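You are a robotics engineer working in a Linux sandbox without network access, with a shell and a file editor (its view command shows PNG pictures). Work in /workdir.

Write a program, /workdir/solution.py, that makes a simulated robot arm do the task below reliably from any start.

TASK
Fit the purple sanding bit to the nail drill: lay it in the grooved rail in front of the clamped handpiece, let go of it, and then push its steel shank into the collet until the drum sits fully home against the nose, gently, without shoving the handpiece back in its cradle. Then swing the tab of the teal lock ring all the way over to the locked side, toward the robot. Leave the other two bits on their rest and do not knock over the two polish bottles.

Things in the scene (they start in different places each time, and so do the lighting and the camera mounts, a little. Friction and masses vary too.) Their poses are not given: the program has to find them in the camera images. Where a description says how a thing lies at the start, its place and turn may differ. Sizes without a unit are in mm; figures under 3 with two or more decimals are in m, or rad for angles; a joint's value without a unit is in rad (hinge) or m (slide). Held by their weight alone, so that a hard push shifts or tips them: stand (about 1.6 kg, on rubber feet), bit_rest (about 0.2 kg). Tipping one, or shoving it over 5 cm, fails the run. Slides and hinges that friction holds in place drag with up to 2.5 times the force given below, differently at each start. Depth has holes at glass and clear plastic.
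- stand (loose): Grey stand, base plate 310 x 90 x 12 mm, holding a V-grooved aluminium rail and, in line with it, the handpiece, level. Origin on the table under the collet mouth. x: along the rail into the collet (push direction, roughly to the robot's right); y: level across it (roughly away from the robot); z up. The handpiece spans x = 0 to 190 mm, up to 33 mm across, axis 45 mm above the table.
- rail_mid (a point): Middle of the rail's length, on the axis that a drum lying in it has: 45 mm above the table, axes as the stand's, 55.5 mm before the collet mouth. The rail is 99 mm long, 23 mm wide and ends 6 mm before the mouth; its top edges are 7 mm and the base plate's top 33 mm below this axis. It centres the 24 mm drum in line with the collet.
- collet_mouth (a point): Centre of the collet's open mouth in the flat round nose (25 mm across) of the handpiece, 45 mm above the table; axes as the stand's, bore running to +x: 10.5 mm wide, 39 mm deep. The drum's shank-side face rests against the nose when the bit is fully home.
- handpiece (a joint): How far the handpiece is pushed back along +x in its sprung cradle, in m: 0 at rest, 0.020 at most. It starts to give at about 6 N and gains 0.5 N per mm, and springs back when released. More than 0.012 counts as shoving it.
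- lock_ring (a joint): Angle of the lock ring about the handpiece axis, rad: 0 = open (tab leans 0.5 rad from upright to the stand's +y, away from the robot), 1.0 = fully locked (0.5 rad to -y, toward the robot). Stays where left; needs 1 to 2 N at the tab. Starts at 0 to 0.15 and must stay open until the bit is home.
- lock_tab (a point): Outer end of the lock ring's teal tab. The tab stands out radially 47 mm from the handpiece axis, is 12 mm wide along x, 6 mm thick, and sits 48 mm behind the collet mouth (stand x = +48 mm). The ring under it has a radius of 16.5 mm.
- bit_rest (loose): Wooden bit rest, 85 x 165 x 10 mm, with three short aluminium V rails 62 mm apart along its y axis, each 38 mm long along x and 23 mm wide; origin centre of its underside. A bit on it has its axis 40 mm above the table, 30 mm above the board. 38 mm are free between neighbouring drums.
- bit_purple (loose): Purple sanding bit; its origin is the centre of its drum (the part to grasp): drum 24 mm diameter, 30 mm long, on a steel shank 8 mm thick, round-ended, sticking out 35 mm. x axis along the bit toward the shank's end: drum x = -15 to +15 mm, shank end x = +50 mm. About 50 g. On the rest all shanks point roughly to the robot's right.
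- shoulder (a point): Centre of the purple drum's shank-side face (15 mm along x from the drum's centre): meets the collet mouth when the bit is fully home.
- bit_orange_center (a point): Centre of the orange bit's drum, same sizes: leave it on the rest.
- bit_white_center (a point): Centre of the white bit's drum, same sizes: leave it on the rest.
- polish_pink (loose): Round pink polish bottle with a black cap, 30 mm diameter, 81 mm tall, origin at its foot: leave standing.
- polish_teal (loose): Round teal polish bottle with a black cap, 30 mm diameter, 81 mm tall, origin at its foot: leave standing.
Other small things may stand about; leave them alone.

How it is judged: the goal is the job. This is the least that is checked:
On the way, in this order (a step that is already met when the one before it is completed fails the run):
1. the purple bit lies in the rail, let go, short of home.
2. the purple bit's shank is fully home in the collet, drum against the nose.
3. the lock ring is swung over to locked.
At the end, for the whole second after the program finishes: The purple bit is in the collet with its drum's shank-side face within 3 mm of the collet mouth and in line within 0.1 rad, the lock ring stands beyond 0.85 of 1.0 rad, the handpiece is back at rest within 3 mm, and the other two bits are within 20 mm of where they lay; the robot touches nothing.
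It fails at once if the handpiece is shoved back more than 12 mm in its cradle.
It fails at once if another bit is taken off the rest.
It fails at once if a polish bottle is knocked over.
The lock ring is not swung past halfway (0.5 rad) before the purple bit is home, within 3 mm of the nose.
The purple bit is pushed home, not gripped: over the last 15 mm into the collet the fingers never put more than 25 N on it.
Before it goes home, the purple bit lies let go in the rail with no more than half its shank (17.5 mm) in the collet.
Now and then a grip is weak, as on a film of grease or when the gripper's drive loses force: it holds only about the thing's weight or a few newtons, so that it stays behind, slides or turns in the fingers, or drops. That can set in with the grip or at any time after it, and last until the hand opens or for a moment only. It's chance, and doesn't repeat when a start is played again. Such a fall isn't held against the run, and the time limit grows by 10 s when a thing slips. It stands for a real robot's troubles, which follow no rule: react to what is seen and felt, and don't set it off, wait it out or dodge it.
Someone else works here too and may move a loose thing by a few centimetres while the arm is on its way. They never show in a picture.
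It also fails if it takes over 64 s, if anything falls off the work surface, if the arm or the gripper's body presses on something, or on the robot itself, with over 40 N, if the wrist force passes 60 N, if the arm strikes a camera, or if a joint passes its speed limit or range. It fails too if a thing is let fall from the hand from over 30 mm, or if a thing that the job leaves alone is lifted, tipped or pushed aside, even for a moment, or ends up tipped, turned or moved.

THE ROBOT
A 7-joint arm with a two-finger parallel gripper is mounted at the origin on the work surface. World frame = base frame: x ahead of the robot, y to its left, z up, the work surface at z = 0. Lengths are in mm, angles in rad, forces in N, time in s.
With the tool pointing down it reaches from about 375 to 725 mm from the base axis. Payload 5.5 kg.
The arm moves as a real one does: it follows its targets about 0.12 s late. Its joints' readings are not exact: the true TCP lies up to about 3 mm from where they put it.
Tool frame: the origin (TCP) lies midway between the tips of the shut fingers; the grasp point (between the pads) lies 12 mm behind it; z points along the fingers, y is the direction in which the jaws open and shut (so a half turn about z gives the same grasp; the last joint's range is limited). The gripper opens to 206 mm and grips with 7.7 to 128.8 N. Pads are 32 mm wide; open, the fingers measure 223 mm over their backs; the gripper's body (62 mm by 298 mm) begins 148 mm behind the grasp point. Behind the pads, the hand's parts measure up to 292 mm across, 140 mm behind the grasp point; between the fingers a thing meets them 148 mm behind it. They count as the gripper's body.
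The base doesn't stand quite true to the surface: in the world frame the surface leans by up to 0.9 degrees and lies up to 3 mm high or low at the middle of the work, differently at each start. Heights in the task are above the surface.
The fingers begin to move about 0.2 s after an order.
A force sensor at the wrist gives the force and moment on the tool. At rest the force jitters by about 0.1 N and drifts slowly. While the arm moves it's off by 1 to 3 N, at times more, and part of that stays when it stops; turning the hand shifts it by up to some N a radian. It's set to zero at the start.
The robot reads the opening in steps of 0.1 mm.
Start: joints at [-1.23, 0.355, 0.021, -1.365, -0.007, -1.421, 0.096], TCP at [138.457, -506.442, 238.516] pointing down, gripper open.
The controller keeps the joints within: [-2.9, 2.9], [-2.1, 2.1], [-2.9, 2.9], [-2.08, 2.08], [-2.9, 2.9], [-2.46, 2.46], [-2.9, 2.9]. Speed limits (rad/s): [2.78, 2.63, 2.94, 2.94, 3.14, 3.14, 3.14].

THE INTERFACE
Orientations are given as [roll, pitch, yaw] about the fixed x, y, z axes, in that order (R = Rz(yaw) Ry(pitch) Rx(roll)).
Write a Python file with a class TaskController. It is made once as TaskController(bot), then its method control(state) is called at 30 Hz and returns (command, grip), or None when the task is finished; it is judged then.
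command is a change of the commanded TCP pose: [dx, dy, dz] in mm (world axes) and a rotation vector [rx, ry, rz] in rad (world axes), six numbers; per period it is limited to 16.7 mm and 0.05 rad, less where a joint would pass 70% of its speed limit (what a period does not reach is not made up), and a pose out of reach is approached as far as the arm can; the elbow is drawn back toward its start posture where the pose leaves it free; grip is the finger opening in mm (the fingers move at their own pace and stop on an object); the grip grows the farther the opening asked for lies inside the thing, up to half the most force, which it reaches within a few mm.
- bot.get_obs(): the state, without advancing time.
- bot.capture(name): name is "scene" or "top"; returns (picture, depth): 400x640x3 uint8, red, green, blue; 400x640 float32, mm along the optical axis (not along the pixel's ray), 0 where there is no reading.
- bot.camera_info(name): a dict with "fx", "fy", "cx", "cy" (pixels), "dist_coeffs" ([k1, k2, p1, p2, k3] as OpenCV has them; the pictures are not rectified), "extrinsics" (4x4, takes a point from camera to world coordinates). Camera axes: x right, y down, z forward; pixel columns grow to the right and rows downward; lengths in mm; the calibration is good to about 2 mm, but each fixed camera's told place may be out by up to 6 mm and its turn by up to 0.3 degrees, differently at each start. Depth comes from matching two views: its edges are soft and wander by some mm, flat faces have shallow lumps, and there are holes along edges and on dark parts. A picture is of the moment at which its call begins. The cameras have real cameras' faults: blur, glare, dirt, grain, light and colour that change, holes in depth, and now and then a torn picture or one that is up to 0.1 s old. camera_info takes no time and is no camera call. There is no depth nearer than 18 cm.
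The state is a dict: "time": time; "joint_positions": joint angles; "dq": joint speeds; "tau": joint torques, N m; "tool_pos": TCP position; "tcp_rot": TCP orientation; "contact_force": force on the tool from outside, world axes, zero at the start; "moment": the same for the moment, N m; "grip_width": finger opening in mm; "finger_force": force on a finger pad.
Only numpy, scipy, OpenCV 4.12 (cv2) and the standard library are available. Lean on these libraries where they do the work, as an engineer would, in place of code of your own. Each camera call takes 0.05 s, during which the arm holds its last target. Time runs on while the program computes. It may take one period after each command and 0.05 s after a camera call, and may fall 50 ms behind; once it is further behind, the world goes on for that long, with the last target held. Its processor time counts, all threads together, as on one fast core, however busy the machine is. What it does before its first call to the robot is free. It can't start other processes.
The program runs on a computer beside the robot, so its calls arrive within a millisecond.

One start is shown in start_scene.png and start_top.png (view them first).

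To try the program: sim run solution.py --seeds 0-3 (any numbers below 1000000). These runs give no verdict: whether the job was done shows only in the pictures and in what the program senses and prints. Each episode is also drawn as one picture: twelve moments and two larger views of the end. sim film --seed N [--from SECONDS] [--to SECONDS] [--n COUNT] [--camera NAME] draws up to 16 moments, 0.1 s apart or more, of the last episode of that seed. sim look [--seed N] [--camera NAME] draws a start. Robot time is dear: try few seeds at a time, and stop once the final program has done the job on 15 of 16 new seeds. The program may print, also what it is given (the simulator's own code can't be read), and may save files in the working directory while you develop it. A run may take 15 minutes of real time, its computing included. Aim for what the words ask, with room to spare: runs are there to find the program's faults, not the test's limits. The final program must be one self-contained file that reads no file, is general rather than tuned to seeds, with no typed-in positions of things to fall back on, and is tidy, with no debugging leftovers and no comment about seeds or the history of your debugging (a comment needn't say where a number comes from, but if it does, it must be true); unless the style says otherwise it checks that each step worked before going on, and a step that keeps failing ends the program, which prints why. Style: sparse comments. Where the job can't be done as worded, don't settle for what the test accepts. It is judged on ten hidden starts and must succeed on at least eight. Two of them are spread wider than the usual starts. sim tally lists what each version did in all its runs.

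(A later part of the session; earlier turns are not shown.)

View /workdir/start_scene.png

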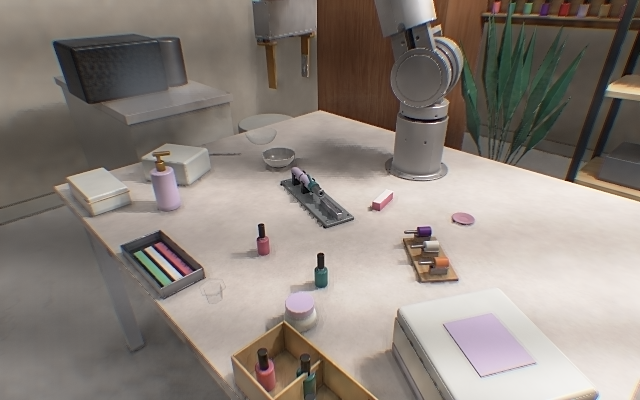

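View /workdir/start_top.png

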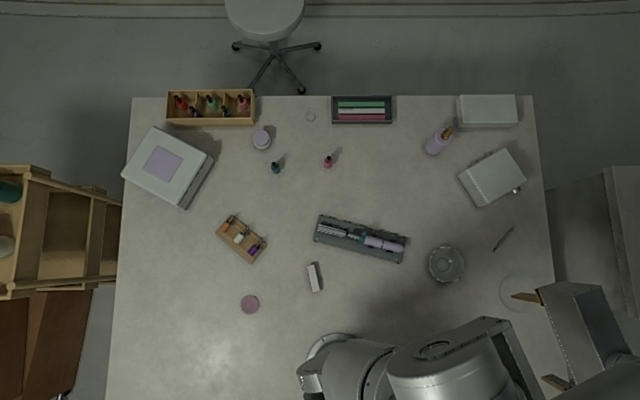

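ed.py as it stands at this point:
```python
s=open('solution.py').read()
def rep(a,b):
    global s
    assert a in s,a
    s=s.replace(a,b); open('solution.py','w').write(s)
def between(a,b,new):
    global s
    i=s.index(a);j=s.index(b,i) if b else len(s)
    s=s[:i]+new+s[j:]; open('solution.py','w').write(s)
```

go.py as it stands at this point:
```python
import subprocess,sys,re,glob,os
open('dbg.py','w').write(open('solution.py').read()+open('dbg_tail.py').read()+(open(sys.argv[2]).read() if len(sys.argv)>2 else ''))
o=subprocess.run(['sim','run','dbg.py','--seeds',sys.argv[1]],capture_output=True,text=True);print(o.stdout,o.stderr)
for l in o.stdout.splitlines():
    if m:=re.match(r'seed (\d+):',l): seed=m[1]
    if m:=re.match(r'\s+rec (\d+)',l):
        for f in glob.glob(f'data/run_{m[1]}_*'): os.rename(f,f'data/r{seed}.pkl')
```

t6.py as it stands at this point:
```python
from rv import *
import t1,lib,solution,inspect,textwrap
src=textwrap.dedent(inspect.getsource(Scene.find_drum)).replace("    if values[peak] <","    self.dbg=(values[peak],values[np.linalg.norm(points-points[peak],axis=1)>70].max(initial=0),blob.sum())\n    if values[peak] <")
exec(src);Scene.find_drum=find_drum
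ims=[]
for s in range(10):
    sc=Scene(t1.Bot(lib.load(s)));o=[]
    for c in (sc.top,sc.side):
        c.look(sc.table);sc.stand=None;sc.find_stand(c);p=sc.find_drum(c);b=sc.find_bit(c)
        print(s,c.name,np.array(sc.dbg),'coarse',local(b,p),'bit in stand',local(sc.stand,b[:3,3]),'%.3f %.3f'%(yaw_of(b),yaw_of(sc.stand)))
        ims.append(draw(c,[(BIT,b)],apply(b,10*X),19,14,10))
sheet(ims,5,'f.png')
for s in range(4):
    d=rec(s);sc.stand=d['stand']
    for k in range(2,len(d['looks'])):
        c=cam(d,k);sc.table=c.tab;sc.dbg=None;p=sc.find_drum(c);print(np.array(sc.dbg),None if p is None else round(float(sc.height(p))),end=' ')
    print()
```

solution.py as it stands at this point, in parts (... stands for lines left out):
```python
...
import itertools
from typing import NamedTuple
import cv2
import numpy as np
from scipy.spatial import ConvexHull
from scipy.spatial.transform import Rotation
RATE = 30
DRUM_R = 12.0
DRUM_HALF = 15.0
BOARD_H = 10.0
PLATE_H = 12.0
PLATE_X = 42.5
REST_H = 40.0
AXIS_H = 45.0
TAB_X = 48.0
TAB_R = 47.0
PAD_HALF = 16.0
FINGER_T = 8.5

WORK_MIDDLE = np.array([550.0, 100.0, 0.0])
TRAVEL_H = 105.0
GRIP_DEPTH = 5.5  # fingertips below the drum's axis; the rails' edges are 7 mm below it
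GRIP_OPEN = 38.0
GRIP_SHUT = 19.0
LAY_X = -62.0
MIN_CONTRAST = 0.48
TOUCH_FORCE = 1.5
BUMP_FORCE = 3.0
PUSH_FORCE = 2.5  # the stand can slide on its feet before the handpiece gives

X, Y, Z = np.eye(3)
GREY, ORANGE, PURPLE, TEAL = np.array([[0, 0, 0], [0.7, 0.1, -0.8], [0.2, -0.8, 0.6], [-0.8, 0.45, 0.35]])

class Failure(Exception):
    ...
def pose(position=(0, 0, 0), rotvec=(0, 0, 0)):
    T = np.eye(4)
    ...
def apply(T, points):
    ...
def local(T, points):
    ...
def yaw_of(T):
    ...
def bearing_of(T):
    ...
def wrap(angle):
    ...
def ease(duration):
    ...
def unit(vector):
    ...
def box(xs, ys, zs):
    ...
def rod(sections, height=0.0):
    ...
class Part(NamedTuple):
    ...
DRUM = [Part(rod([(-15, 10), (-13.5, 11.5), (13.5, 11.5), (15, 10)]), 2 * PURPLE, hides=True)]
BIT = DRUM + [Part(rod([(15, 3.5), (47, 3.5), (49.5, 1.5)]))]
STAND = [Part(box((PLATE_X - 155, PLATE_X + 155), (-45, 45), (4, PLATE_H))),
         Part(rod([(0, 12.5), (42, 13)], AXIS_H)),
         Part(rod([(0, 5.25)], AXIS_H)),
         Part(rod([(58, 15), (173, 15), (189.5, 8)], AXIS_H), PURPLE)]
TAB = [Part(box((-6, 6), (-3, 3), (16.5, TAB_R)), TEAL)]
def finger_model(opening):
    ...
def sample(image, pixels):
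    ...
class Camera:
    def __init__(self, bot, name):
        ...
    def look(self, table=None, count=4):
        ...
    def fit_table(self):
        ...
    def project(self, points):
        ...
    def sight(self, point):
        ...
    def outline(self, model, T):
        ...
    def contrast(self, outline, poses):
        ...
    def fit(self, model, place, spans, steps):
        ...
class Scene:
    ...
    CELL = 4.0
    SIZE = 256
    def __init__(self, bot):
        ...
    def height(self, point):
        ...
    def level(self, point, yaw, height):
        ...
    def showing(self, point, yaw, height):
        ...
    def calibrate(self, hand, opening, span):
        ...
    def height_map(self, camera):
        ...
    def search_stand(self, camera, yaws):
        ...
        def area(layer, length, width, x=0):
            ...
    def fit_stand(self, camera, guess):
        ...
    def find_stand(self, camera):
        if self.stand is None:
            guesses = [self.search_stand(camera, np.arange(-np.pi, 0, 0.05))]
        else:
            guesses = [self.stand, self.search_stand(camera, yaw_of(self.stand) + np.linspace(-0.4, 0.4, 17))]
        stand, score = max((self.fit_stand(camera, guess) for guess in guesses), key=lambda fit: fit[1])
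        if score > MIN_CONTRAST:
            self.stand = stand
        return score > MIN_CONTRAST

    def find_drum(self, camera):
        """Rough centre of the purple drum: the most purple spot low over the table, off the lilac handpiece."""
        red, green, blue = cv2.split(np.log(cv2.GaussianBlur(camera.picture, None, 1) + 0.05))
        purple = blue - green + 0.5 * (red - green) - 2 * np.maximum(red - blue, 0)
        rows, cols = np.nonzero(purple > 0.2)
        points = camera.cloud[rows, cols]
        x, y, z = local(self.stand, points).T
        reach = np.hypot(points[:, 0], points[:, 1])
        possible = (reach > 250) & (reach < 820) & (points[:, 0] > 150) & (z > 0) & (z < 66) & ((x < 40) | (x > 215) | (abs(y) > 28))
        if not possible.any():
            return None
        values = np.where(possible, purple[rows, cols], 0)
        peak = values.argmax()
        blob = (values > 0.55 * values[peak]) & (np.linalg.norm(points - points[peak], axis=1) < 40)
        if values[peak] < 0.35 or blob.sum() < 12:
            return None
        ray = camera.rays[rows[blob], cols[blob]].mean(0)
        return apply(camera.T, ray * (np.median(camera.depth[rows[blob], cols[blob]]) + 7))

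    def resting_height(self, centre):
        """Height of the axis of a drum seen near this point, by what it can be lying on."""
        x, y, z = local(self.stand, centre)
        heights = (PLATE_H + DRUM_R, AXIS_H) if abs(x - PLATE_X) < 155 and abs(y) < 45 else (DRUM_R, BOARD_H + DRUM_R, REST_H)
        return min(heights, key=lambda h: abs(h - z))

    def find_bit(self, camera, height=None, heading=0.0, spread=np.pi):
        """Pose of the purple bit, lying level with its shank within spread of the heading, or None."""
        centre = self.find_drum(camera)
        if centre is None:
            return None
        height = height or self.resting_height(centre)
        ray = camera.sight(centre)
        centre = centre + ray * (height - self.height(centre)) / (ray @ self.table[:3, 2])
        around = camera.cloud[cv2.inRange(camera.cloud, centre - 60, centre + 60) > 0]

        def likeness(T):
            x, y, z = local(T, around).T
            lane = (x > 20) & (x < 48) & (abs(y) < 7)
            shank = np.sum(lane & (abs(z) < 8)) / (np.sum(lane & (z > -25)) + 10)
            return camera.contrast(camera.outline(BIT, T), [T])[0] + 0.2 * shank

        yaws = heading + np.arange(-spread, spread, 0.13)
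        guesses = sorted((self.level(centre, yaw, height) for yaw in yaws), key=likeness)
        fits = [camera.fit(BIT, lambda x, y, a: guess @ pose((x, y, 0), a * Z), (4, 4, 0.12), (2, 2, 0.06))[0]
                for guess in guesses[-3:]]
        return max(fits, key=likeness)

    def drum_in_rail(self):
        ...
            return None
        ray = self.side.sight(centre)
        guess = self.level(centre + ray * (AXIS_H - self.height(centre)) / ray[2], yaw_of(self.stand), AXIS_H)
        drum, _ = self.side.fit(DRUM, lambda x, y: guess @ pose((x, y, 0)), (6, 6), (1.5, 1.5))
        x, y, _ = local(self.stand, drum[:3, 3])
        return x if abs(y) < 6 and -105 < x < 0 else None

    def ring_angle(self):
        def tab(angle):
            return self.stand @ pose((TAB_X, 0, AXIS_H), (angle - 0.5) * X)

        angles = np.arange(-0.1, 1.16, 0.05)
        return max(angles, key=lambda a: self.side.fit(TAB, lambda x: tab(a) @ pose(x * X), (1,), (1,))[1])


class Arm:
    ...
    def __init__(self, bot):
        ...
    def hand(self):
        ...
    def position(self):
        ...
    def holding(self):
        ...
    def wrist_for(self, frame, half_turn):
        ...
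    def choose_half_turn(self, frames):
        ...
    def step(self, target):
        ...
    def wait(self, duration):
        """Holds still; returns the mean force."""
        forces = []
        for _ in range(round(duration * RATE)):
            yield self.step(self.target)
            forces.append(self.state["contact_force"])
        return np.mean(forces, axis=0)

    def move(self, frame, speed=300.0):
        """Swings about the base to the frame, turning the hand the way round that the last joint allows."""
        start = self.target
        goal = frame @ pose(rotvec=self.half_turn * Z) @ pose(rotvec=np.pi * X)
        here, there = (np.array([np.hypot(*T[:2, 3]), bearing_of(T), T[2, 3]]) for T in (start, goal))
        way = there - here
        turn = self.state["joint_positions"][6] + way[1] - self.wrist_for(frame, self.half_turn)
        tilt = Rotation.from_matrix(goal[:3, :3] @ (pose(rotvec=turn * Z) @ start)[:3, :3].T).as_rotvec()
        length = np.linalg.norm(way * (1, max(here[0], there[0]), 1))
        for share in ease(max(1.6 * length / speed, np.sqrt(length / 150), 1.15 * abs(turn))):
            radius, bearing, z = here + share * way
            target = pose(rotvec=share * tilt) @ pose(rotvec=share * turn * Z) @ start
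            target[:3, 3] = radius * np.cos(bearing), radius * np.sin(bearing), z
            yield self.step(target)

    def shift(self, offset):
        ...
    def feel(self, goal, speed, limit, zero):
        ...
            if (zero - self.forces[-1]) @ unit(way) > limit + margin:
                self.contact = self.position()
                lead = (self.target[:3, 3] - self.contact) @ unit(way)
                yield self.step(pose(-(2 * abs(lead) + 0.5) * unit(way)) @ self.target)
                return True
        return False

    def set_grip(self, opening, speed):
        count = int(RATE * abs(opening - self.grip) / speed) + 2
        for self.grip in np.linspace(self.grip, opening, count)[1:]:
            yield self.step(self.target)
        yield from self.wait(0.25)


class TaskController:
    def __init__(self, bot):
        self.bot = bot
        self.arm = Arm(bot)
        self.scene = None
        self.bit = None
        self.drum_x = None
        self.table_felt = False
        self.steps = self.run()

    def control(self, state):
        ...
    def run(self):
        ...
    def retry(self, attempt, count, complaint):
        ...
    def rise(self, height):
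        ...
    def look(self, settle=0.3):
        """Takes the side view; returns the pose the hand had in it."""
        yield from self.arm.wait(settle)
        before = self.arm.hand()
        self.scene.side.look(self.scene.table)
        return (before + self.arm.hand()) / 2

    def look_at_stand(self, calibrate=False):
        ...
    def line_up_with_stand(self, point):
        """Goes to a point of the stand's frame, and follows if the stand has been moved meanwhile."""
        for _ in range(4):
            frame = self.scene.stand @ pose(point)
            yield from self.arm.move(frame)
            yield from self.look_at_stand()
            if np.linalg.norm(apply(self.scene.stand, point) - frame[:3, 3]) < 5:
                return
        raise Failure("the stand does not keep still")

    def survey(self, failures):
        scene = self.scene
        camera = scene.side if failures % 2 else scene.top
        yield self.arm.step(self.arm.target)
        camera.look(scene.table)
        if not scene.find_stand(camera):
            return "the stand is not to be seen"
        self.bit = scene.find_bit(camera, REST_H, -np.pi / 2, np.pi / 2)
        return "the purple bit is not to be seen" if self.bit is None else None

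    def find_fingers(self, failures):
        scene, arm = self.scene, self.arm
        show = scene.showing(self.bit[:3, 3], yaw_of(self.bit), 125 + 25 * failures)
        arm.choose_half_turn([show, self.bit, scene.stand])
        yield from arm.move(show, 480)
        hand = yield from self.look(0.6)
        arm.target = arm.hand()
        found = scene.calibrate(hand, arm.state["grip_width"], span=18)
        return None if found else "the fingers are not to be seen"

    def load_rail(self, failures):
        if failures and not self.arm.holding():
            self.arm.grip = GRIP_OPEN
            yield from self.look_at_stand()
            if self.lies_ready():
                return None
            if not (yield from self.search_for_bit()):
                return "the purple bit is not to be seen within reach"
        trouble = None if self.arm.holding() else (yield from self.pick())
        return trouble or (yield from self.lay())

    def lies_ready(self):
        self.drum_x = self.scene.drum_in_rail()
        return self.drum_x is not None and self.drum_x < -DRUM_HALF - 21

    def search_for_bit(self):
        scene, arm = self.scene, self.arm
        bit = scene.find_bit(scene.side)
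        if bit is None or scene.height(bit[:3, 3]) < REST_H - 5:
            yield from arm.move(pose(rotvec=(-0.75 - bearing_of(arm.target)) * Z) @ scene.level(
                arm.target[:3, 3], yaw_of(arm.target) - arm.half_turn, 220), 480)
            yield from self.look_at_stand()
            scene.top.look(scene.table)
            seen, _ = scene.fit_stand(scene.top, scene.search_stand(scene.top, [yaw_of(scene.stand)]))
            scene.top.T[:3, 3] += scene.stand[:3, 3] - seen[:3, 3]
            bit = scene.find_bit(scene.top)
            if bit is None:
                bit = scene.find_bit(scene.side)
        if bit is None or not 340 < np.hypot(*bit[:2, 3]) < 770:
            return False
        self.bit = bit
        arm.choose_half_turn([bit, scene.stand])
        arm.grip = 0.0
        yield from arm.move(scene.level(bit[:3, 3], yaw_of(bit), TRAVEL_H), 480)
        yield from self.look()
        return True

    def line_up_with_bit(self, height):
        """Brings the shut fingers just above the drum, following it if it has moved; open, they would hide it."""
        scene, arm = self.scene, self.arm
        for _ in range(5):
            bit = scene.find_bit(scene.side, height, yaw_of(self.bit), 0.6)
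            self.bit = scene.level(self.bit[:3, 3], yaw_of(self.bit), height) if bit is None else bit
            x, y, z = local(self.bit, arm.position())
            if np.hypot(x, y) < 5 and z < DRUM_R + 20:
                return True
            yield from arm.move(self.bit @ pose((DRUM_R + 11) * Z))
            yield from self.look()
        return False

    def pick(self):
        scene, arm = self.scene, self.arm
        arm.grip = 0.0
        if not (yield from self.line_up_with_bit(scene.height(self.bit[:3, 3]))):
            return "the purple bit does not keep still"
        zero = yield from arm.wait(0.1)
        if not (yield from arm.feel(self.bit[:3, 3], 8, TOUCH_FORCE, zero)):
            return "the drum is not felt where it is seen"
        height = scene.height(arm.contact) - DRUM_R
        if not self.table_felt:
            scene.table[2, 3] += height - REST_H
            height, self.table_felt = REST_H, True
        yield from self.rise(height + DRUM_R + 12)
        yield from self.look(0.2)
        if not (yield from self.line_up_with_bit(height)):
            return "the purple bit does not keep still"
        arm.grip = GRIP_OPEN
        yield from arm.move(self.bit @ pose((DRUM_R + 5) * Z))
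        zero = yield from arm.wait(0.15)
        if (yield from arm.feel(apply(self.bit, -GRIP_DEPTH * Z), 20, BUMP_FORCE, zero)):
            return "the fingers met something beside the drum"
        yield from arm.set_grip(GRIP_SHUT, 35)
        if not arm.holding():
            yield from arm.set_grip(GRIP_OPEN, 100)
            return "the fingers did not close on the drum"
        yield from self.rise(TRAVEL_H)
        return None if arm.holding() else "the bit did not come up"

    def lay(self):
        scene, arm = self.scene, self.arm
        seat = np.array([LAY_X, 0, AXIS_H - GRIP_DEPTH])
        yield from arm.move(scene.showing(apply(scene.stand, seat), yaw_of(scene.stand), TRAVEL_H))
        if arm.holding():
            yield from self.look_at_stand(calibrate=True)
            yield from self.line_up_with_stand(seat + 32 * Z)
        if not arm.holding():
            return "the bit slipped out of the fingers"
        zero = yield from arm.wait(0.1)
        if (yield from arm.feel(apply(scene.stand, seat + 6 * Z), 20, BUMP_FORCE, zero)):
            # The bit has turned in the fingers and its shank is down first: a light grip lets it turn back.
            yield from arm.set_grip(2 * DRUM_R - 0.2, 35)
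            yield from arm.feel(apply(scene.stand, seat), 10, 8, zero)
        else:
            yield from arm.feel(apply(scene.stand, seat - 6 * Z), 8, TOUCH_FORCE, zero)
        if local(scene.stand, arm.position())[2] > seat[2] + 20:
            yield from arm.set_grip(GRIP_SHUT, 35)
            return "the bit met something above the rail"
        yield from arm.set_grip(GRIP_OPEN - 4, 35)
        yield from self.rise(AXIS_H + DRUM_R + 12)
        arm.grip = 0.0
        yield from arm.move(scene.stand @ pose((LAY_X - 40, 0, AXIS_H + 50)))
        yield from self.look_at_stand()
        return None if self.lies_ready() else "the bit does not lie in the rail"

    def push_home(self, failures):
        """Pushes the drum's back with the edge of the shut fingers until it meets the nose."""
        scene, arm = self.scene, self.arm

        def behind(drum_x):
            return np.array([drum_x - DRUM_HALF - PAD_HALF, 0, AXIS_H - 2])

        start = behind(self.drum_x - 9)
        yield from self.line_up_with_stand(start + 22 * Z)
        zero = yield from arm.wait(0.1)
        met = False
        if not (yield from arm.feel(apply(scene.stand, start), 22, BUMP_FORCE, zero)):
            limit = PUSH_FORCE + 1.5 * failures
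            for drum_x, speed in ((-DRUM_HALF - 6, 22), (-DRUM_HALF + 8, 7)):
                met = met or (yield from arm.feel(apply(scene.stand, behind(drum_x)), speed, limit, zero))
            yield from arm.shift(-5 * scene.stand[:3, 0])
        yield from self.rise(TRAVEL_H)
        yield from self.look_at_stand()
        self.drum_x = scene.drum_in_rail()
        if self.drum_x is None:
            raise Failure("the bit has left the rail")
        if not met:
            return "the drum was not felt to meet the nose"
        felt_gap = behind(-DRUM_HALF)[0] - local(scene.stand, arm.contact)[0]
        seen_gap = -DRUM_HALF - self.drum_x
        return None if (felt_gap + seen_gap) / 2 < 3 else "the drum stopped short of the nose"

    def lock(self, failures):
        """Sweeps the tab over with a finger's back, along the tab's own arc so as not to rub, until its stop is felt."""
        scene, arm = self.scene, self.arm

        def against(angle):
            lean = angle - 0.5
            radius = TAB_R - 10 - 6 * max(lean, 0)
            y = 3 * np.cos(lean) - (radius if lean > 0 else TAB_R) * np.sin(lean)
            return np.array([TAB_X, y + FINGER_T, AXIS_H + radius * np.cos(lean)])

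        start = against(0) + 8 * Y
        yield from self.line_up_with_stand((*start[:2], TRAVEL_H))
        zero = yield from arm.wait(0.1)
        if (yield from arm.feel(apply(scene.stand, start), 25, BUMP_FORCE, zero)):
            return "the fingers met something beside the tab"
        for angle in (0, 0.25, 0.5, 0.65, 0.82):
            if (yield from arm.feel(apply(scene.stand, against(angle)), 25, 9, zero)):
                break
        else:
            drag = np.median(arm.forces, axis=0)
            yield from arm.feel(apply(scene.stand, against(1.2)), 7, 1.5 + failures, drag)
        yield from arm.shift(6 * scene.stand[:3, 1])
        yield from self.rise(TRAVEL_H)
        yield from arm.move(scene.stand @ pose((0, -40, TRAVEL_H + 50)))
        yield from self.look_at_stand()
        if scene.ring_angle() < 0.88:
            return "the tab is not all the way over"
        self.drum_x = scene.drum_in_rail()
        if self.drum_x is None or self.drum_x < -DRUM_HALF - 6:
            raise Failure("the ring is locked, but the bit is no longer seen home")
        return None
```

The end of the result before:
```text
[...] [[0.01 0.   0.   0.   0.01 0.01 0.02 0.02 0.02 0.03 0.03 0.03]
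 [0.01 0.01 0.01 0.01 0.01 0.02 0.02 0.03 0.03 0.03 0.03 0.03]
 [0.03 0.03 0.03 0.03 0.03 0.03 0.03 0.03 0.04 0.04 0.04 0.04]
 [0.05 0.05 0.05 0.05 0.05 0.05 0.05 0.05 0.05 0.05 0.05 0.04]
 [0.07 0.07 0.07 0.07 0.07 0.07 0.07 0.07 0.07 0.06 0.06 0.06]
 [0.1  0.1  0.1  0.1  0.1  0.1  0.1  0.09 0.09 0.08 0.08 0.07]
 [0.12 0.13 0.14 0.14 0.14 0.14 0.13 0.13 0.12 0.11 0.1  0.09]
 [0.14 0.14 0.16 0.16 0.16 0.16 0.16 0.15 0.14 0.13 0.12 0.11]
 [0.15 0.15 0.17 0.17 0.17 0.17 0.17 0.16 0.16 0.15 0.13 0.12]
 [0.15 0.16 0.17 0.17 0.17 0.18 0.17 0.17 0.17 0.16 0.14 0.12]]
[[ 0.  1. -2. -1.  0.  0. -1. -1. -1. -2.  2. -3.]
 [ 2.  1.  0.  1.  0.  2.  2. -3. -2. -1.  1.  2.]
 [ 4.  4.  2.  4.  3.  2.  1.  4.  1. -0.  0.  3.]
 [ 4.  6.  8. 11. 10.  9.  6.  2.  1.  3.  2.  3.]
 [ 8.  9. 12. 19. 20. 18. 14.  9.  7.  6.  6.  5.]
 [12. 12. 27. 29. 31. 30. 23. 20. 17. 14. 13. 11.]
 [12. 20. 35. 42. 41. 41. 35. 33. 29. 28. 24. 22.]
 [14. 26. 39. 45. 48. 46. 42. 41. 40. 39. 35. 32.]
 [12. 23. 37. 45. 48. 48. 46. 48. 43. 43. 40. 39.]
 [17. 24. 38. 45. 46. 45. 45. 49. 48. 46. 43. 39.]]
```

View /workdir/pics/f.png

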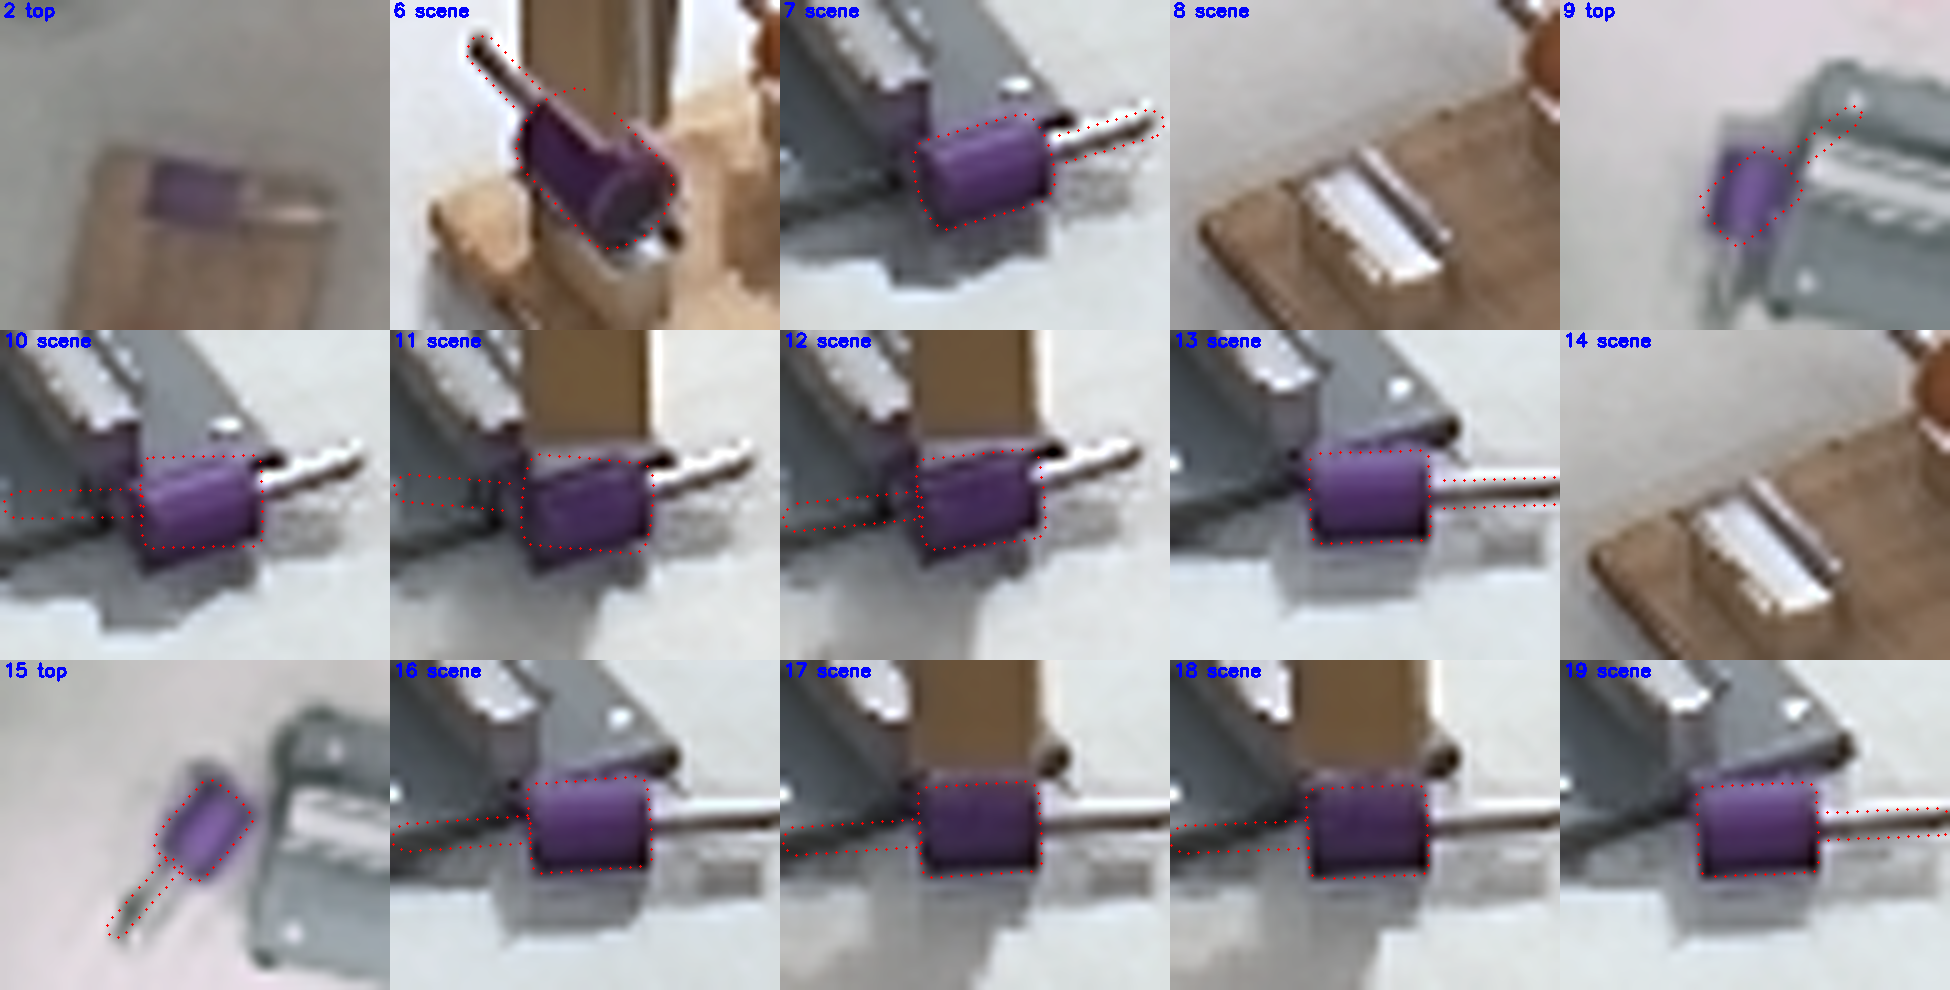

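```bash
cd /workdir; python3 - <<'E'
from ed import *
rep("MIN_CONTRAST = 0.48","MIN_CONTRAST = 0.4\nCLEAR_CONTRAST = 0.68")
rep("FINGER_T = 8.5\n","FINGER_T = 8.5\nSENSOR_TO_TIP = 305.0\n")
between("    def find_drum","    def resting_height",'''    def find_drum(self, camera, near=None):
        """Rough centre of the purple drum: the most purple spot low over the table, off the lilac handpiece."""
        red, green, blue = cv2.split(np.log(cv2.GaussianBlur(camera.picture, None, 1) + 0.05))
        purple = blue - green + 0.5 * (red - green) - 2 * np.maximum(red - blue, 0)
        rows, cols = np.nonzero(purple > 0.12)
        points = camera.cloud[rows, cols]
        x, y, z = local(self.stand, points).T
        reach = np.hypot(points[:, 0], points[:, 1])
        possible = (reach > 250) & (reach < 820) & (points[:, 0] > 150) & (z > 0) & (z < 66)
        possible &= (x < 40) | (x > 215) | (abs(y) > 28)
        if near is not None:
            possible &= np.linalg.norm(points - near, axis=1) < 90
        if not possible.any():
            return None
        values = np.where(possible, purple[rows, cols], 0)
        peak = values.argmax()
        blob = (values > 0.55 * values[peak]) & (np.linalg.norm(points - points[peak], axis=1) < 40)
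        if values[peak] < (0.35 if near is None else 0.22) or blob.sum() < 12:
            return None
        ray = camera.rays[rows[blob], cols[blob]].mean(0)
        return apply(camera.T, ray * (np.median(camera.depth[rows[blob], cols[blob]]) + 7))

''')
between("    def find_bit","    def ring_angle",'''    def along_sight(self, camera, point, height):
        ray = camera.sight(point)
        return point + ray * (height - self.height(point)) / (ray @ self.table[:3, 2])

    def find_bit(self, camera, height=None, heading=0.0, spread=np.pi, near=None):
        """Pose and contrast of the purple bit, lying level with its shank within spread of the heading."""
        centre = self.find_drum(camera, near)
        if centre is None:
            return None, 0.0
        height = height or self.resting_height(centre)
        centre = self.along_sight(camera, centre, height)
        shifts = [pose((x, y, 0)) for x, y in itertools.product((-3, 0, 3), repeat=2)]
        guesses = [self.level(centre, heading + turn, height) for turn in np.arange(-spread, spread, 0.13)]
        guesses.sort(key=lambda T: camera.contrast(camera.outline(BIT, T), T @ shifts).max())
        return best_of(camera.fit(BIT, lambda x, y, a: guess @ pose((x, y, 0), a * Z), (4, 4, 0.12), (2, 2, 0.06))
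                       for guess in guesses[-3:])

    def room_for_fingers(self, camera, bit, opening):
        """Whether nothing much taller than the drum stands where the fingers would go."""
        x, y, z = local(bit, camera.cloud[abs(camera.cloud[..., 1] - bit[1, 3]) < 50]).T
        return np.sum((abs(x) < PAD_HALF) & (abs(y) < opening / 2 + FINGER_T) & (z > DRUM_R + 9) & (z < 55)) < 6

    def drum_in_rail(self):
        """The x of the drum's centre in the stand's frame if it lies in the rail, or None."""
        centre = self.find_drum(self.side, apply(self.stand, (LAY_X, 0, AXIS_H)))
        if centre is None or abs(self.height(centre) - AXIS_H) > 12:
            return None
        x, y, _ = local(self.stand, self.along_sight(self.side, centre, AXIS_H))
        if abs(y) > 7 or not -105 < x < 0:
            return None
        drum, _ = self.side.fit(DRUM, lambda u, v: self.stand @ pose((x + u, v, AXIS_H)), (9, 1), (1.5, 1))
        return local(self.stand, drum[:3, 3])[0]

    def align_top(self):
        """Shifts the top camera so that it sees the stand where the side camera does."""
        seen, score = self.fit_stand(self.top, self.search_stand(self.top, [yaw_of(self.stand)]))
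        if score > MIN_CONTRAST:
            self.top.T[:3, 3] += self.stand[:3, 3] - seen[:3, 3]
            self.top.cloud += self.stand[:3, 3] - seen[:3, 3]

''')
rep("def box(",'''def best_of(fits):
    return max(fits, key=lambda fit: fit[1])


def box(''')
rep("max((self.fit_stand(camera, guess) for guess in guesses), key=lambda fit: fit[1])","best_of(self.fit_stand(camera, guess) for guess in guesses)")
rep("    def set_grip(",'''    def pressed_spot(self, force_zero, moment_zero):
        """Level offset from the TCP to where something presses up on the fingers."""
        force = self.state["contact_force"] - force_zero
        moment = 1000 * (self.state["moment"] - moment_zero) - np.cross(SENSOR_TO_TIP * self.target[:3, 2], force)
        return np.cross(Z, moment) / max(force[2], 1)

    def set_grip(''')
between("    def survey","    def find_fingers",'''    def survey(self, failures):
        scene = self.scene
        cameras = scene.top, scene.side
        yield from self.arm.wait(0.04 + 0.2 * failures)
        for camera in cameras:
            camera.look(scene.table)
        if not any(scene.find_stand(camera) for camera in cameras):
            return "the stand is not to be seen"
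        self.bit, _ = best_of(scene.find_bit(camera, REST_H, -np.pi / 2, np.pi / 2) for camera in cameras)
        return "the purple bit is not to be seen" if self.bit is None else None

''')
between("    def load_rail","    def lay(",'''    def load_rail(self, failures):
        if self.arm.holding():
            return (yield from self.lay())
        trouble = None
        if failures:
            self.arm.grip = GRIP_OPEN
            yield from self.look_at_stand()
            if self.lies_ready():
                return None
            trouble = yield from self.search_for_bit()
        return trouble or (yield from self.pick()) or (yield from self.lay())

    def lies_ready(self):
        self.drum_x = self.scene.drum_in_rail()
        return self.drum_x is not None and self.drum_x < -DRUM_HALF - 21

    def search_for_bit(self):
        """Finds a bit that has slipped, from above if the side view is poor, and goes over it."""
        scene, arm = self.scene, self.arm
        camera = scene.side
        bit, score = scene.find_bit(camera)
        if score < CLEAR_CONTRAST:
            raised = scene.level(arm.target[:3, 3], yaw_of(arm.target) - arm.half_turn, 230)
            yield from arm.move(raised, 480)
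            yield from arm.move(pose(rotvec=(-0.75 - bearing_of(raised)) * Z) @ raised, 480)
            yield from self.look_at_stand()
            camera = scene.top
            camera.look(scene.table)
            scene.align_top()
            bit, _ = best_of([scene.find_bit(scene.top), scene.find_bit(scene.side)])
            yield from arm.move(raised, 480)
        if bit is None or not 340 < np.hypot(*bit[:2, 3]) < 770:
            return "the purple bit is not to be seen within reach"
        openings = [opening for opening in (GRIP_OPEN, GRIP_NARROW) if scene.room_for_fingers(camera, bit, opening)]
        if not openings:
            return "there is no room for the fingers beside the bit"
        self.bit, self.opening = bit, openings[0]
        arm.choose_half_turn([bit, scene.stand])
        arm.grip = 0.0
        yield from arm.move(scene.level(bit[:3, 3], yaw_of(bit), TRAVEL_H), 480)
        yield from self.look()
        return None

    def line_up_with_bit(self, height):
        """Brings the shut fingers just above the drum, following it if it has moved; open, they would hide it."""
        scene, arm = self.scene, self.arm
        for _ in range(5):
            bit, _ = scene.find_bit(scene.side, height, yaw_of(self.bit), 0.6, self.bit[:3, 3])
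            self.bit = scene.level(self.bit[:3, 3], yaw_of(self.bit), height) if bit is None else bit
            x, y, z = local(self.bit, arm.position())
            if abs(x) < 8 and abs(y) < 5 and z < DRUM_R + 28:
                return True
            yield from arm.move(self.bit @ pose((DRUM_R + 11) * Z))
            yield from self.look()
        return False

    def pick(self):
        """Touches the drum's top for its height, then grips it just below its axis."""
        scene, arm = self.scene, self.arm
        arm.grip = 0.0
        if not (yield from self.line_up_with_bit(scene.height(self.bit[:3, 3]))):
            return "the purple bit does not keep still"
        zero = yield from arm.wait(0.1)
        if not (yield from arm.feel(self.bit[:3, 3], 8, TOUCH_FORCE, zero)):
            return "the drum is not felt where it is seen"
        height = scene.height(arm.contact) - DRUM_R
        if not self.table_felt:
            scene.table[2, 3] += height - REST_H
            height, self.table_felt = REST_H, True
        yield from self.rise(height + DRUM_R + 20)
        yield from self.look(0.2)
        if not (yield from self.line_up_with_bit(height)):
            return "the purple bit does not keep still"
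        arm.grip = self.opening
        yield from arm.move(self.bit @ pose((DRUM_R + 11) * Z))
        if not (yield from self.straddle(18 if height > REST_H - 5 else 12)):
            return "the fingers met something beside the drum"
        yield from arm.set_grip(GRIP_SHUT, 35)
        if not arm.holding():
            yield from arm.set_grip(self.opening, 100)
            return "the fingers did not close on the drum"
        yield from self.rise(TRAVEL_H)
        return None if arm.holding() else "the bit did not come up"

    def straddle(self, speed):
        """Lowers the open fingers around the drum. If a low edge stops one, draws the drum clear by its crown."""
        arm = self.arm
        goal = apply(self.bit, -GRIP_DEPTH * Z)
        zero = yield from arm.wait(0.15)
        moment_zero = self.arm.state["moment"]
        for _ in range(3):
            if not (yield from arm.feel(goal, speed, BUMP_FORCE, zero)):
                return True
            short = arm.contact[2] - goal[2]
            if not 2.5 < short < GRIP_DEPTH + 5:
                return short <= 2.5
            away = -22 * unit(arm.pressed_spot(zero, moment_zero))
            yield from arm.set_grip(GRIP_SHUT, 60)
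            yield from arm.shift(3 * Z)
            yield from arm.shift(away)
            yield from arm.set_grip(GRIP_NARROW, 60)
            goal = goal + away
        return False

''')
rep("GRIP_SHUT = 19.0","GRIP_NARROW = 31.0\nGRIP_SHUT = 19.0")
rep("        self.drum_x = None\n","        self.drum_x = None\n        self.opening = GRIP_OPEN\n")
rep("seat + 6 * Z), 20,","seat + 6 * Z), 18,");rep("start), 22, BUMP","start), 18, BUMP");rep("start), 25, BUMP","start), 18, BUMP")
rep("        start = behind(self.drum_x - 9)\n","        arm.grip = 0.0\n        start = behind(self.drum_x - 10)\n")
E
sed -i "s/lambda s,r:None if r is None else (r\[:3,3\],'%.3f'%yaw_of(r),.*/lambda s,r:None if r[0] is None else (r[0][:3,3],'%.3f'%yaw_of(r[0]),'%.2f'%r[1]))/" dbg_tail.py
sed -i 's/b=sc.find_bit(c)/b,e=sc.find_bit(c)/; s/yaw_of(sc.stand)))/yaw_of(sc.stand)),round(e,2))/' t6.py; python3 t6.py | head -20 | awk '{print $1,$2,$(NF-2),$NF}' | paste - -
for a in "11 0.8" "13 2.1"; do set -- $a; echo $2 > delay; python3 go.py $1 inj.py | grep -v "False short\|find_stand"; done
```

```text
0 top -1.514 0.87	0 scene -1.492 0.79
1 top -1.832 0.86	1 scene -1.804 0.97
2 top -1.827 0.85	2 scene -1.854 0.91
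3 top -1.299 0.88	3 scene -1.309 0.96
4 top -1.754 0.73	4 scene -1.697 0.89
5 top -1.712 0.77	5 scene -1.667 1.04
6 top -1.604 0.9	6 scene -1.529 0.9
7 top -1.182 0.74	7 scene -1.169 1.03
8 top -1.882 0.81	8 scene -1.822 1.02
9 top -1.522 0.83	9 scene -1.477 0.85
seed 11: ran (51.63 s, 1.23 s of it while the program computed)
  peaks (forces smoothed over 0.04 s; joint_speed as a share of its limit): {'wrist_N': 11.0, 'joint_speed': 0.42}
  printed:
      [1.1] find_bit None
      [1.2] find_bit (array([647.39, 235.53,  39.47]), '-1.714', '0.81')
      [5.8] finger [-1.2   0.38  0.75] 1.68
      [5.9] find_bit (array([649.34, 235.58,  39.47]), '-1.717', '0.98')
      [7.1] find_bit (array([649.88, 236.28,  39.47]), '-1.719', '0.91')
      [9.0] feel from 7.2 True short [-0.37 -0.14  9.63] in stand [-293.83   -0.82   49.63]
      [9.7] find_bit (array([648.19, 232.93,  37.29]), '-1.737', '0.98')
      inject at 13.225000000000001
    14.6 s: the bit slipped out of the fingers.
      [15.2] drum_in_rail None
      [15.2] find_bit (array([657.01,  78.34,  10.17]), '2.073', '0.74')
      [16.6] find_bit (array([656.84,  78.17,  10.17]), '2.071', '0.78')
      [17.8] find_bit (array([658.05,  79.9 ,  10.16]), '2.143', '0.77')
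      [19.4] feel from 17.9 True short [-0.37 -0.6  11.7 ] in stand [-144.01   40.19   23.7 ]
      [20.2] find_bit (array([657.93,  78.63,  10.04]), '2.078', '0.80')
      [28.4] finger [ 0.4  -0.41  0.16] 1.03
      [31.9] feel from 31.2 True short [-0.82  0.21  7.12] in stand [-61.93  -0.82  40.62]
      [34.2] drum_in_rail -64.2
      [40.5] feel from 39.0 True short [ 1.29  4.92 -0.06] in stand [-43.08  -0.15  42.96]
      [42.0] drum_in_rail -14.3
      [48.2] feel from 46.8 True short [ 3.58 -0.95  2.93] in stand [47.91 -6.62 73.  ]
      [50.3] ring_angle 1.0
      [50.3] drum_in_rail -15.0
    Done: the bit is home and the ring is locked.
      rec 6897
seed 11 drawn, picture: /workdir/pics/film_28_11.png
1 run
 
seed 13: ran (53.43 s, 1.66 s of it while the program computed)
  peaks (forces smoothed over 0.04 s; joint_speed as a share of its limit): {'wrist_N': 10.8, 'joint_speed': 0.34}; upsets: ['stand was moved 32 mm at 3.0 s']
  printed:
      [1.2] find_bit (array([428.83, 296.13,  41.72]), '-1.534', '0.83')
      [1.3] find_bit (array([421.64, 291.16,  41.75]), '-1.484', '0.76')
      [5.4] finger [-2.78  4.03  0.8 ] 1.19
      [5.5] find_bit (array([425.25, 287.77,  41.71]), '-1.484', '0.76')
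      [6.7] find_bit (array([425.06, 287.61,  41.71]), '-1.504', '0.81')
      [8.3] feel from 6.8 True short [ 0.16  0.07 12.11] in stand [-257.19 -132.1    52.11]
      [9.1] find_bit (array([424.93, 288.34,  42.03]), '-1.489', '0.84')
      inject at 13.8833
      [14.4] finger [-0.4  0.4  0. ] 1.03
    15.6 s: the bit slipped out of the fingers.
      [16.8] drum_in_rail None
      [16.9] find_bit (array([ 527.64, -260.56,   10.91]), '1.813', '0.74')
      [18.9] find_bit (array([ 527.56, -262.18,   10.9 ]), '1.756', '0.87')
      [20.1] find_bit (array([ 527.54, -261.33,   10.9 ]), '1.821', '0.84')
      [21.7] feel from 20.2 True short [ 0.   -0.45 11.87] in stand [238.39  63.95  23.87]
      [22.5] find_bit (array([ 527.2 , -260.15,   11.  ]), '1.763', '0.90')
      [30.9] finger [-0.33  0.2   0.16] 0.96
      [34.2] feel from 33.6 True short [-0.31 -0.02  8.26] in stand [-61.96  -0.37  41.75]
      [36.6] drum_in_rail -61.9
      [42.3] feel from 41.3 True short [1.14 8.   0.11] in stand [-46.08  -0.1   43.08]
      [43.8] drum_in_rail -14.9
      [50.0] feel from 48.7 True short [ 4.19 -0.66  3.32] in stand [48.   -6.12 73.44]
      [52.0] ring_angle 1.0
      [52.0] drum_in_rail -14.9
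    Done: the bit is home and the ring is locked.
      rec 10447
seed 13 drawn, picture: /workdir/pics/film_29_13.png
1 run
```

```bash
cd /workdir; python3 - <<'E'
from ed import *
rep("    def move(self, frame",'''    def catch_up(self):
        """Takes the arm's pose as the target if the arm has fallen short of it, as at the edge of its reach."""
        if np.linalg.norm(self.position() - self.target[:3, 3]) > 4:
            yield from self.wait(0.6)
            self.target = self.hand()

    def move(self, frame''')
rep("        return (before + self.arm.hand()) / 2","        hand = (before + self.arm.hand()) / 2\n        yield from self.arm.catch_up()\n        return hand")
rep('''            frame = self.scene.stand @ pose(point)
            yield from self.arm.move(frame)
''','''            yield from self.arm.move(self.scene.stand @ pose(point))
''')
rep("point) - frame[:3, 3]) < 5","point) - self.arm.target[:3, 3]) < 5")
rep('"the stand does not keep still"','"the hand cannot be lined up with the stand"')
E
cat > inj2.py <<'E'
_B2=TaskController
class TaskController(_B2):
    first=True
    def lay(s):
        if not s.first: return (yield from super().lay())
        s.first=False;a=s.arm;S=s.scene.stand
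        yield from a.move(S@pose((-70,-57,105))); yield from s.look_at_stand(True);S=s.scene.stand
        yield from a.move(S@pose((-70,-61,30))); z=yield from a.wait(.3)
        yield from a.feel(apply(S,(-70,-61,13.5)),10,2,z)
        yield from a.set_grip(26,10);yield from a.wait(.3);yield from s.rise(105)
        return "staged against the plate"
E
cat > inj3.py <<'E'
_B2=TaskController
class TaskController(_B2):
    first=True
    def straddle(s,speed):
        if not s.first: return (yield from super().straddle(speed))
        s.first=False;a=s.arm;R=pose(rotvec=-0.5*Y)
        yield from a.move(s.bit@pose((8,0,30))@R); z=yield from a.wait(.6)
        yield from a.feel(apply(s.bit,(8,0,1.5)),10,4,z)
        return True
E
python3 go.py 14 inj2.py | grep -v "False short\|find_stand"; python3 go.py 15 inj3.py | grep -v "find_stand"
```

```text
seed 14: ran (63.19 s, 1.96 s of it while the program computed)
  peaks (forces smoothed over 0.04 s; joint_speed as a share of its limit): {'wrist_N': 31.4, 'joint_speed': 0.29}
  printed:
      [1.2] find_bit (array([517.95, 314.27,  39.02]), '-1.607', '0.70')
      [1.3] find_bit (array([523.64, 313.45,  39.06]), '-1.597', '0.96')
      [5.9] finger [-0.94  5.15 -2.79] 1.25
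      [5.9] find_bit (array([521.44, 306.31,  39.07]), '-1.592', '0.97')
      [7.1] find_bit (array([521.81, 306.44,  39.07]), '-1.604', '0.92')
      [8.8] feel from 7.2 True short [-0.25  0.11 11.28] in stand [-259.35   10.73   51.28]
      [9.6] find_bit (array([520.6 , 304.48,  38.6 ]), '-1.717', '0.98')
      [14.8] finger [ 0.59 -0.22 -0.48] 1.29
    19.7 s: staged against the plate.
      [20.9] finger [0. 0. 0.] 1.58
      [25.1] feel from 23.7 True short [-0.19 -0.13  1.36] in stand [-61.91  -0.2   34.86]
      [27.3] drum_in_rail None
    27.2 s: the bit does not lie in the rail.
      [28.2] drum_in_rail None
      [28.2] find_bit (array([498.12,  96.79,  11.22]), '-1.429', '1.00')
      [29.4] find_bit (array([498.58,  96.61,  11.22]), '-1.439', '1.03')
      [30.6] find_bit (array([498.72,  96.54,  11.22]), '-1.449', '1.00')
      [32.2] feel from 30.8 True short [-0.21  0.03 12.3 ] in stand [-65.67 -62.73  24.3 ]
      [33.0] find_bit (array([495.23,  97.27,  11.68]), '-1.519', '0.94')
      [35.4] feel from 33.4 True short [-0.22 -0.06  5.76] in stand [-67.05 -66.05  12.75]
      [40.7] finger [-0.07 -0.07  0.16] 1.29
      [44.0] feel from 43.5 True short [-0.27  0.01  9.33] in stand [-62.02  -0.21  42.84]
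      [46.3] drum_in_rail -64.4
      [52.1] feel from 51.1 True short [-1.79  8.03 -0.03] in stand [-46.23   0.06  43.01]
      [53.5] drum_in_rail -14.2
      [59.6] feel from 58.4 True short [4.33 0.97 3.56] in stand [48.01 -5.88 73.62]
      [61.7] ring_angle 1.05
      [61.8] drum_in_rail -13.7
    Done: the bit is home and the ring is locked.
      rec 14921
seed 14 drawn, picture: /workdir/pics/film_30_14.png
1 run
 
seed 15: ran (38.53 s, 1.0 s of it while the program computed)
  peaks (forces smoothed over 0.04 s; joint_speed as a share of its limit): {'wrist_N': 13.01, 'joint_speed': 0.54}
  printed:
      [1.1] find_bit (array([445.24, 115.05,  40.09]), '-1.564', '0.73')
      [1.2] find_bit (array([450.97, 118.05,  40.14]), '-1.577', '0.98')
      [4.7] finger [-1.08  4.21 -3.27] 1.11
      [4.7] find_bit (array([448.36, 110.19,  40.02]), '-1.579', '0.95')
      [5.9] find_bit (array([448.4 , 110.49,  40.03]), '-1.577', '0.94')
      [7.8] feel from 6.0 True short [-0.04 -0.21  9.75] in stand [-168.32 -121.58   49.75]
      [8.6] find_bit (array([446.05, 108.45,  37.94]), '-1.574', '0.93')
      [12.6] feel from 9.7 False short [-0.12  0.1   1.07] in stand [-158.12 -121.31   40.52]
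      [15.6] finger [ 0.11  1.   -1.47] 0.76
      [18.0] feel from 16.9 True short [-0.01 -0.12  9.12] in stand [-62.02  -0.01  54.63]
      [20.3] feel from 18.4 False short [-0.2   0.12  1.08] in stand [-62.07  -0.23  40.58]
      [22.4] drum_in_rail -68.0
      [24.8] feel from 23.6 False short [-0.12  0.57  1.94] in stand [-109.51   -0.28   44.93]
      [27.4] feel from 24.8 False short [0.52 2.33 0.07] in stand [-54.38  -0.15  43.03]
      [27.8] feel from 27.4 True short [ 3.42 12.23  0.25] in stand [-50.71  -0.1   43.07]
      [29.2] drum_in_rail -15.3
      [32.4] feel from 30.8 False short [-0.12  0.1   1.92] in stand [47.91 41.52 79.39]
      [32.7] feel from 32.4 False short [ 0.48  0.05 -3.75] in stand [47.88 34.13 73.72]
      [33.1] feel from 32.7 False short [ 2.47 -1.6  -0.67] in stand [48.86 25.85 80.2 ]
      [33.6] feel from 33.1 False short [ 2.09 -1.33 -0.26] in stand [48.69 13.88 81.76]
      [33.9] feel from 33.6 False short [ 2.4  -0.67  0.74] in stand [47.96  8.56 81.44]
      [34.1] feel from 33.9 False short [ 2.07 -0.4   0.97] in stand [47.79  2.41 79.27]
      [35.1] feel from 34.1 True short [ 5.83 -1.73  4.68] in stand [47.96 -4.27 74.78]
      [37.1] ring_angle 1.0
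      [37.2] drum_in_rail -15.5
    Done: the bit is home and the ring is locked.
      rec 19757
seed 15 drawn, picture: /workdir/pics/film_31_15.png
1 run
```

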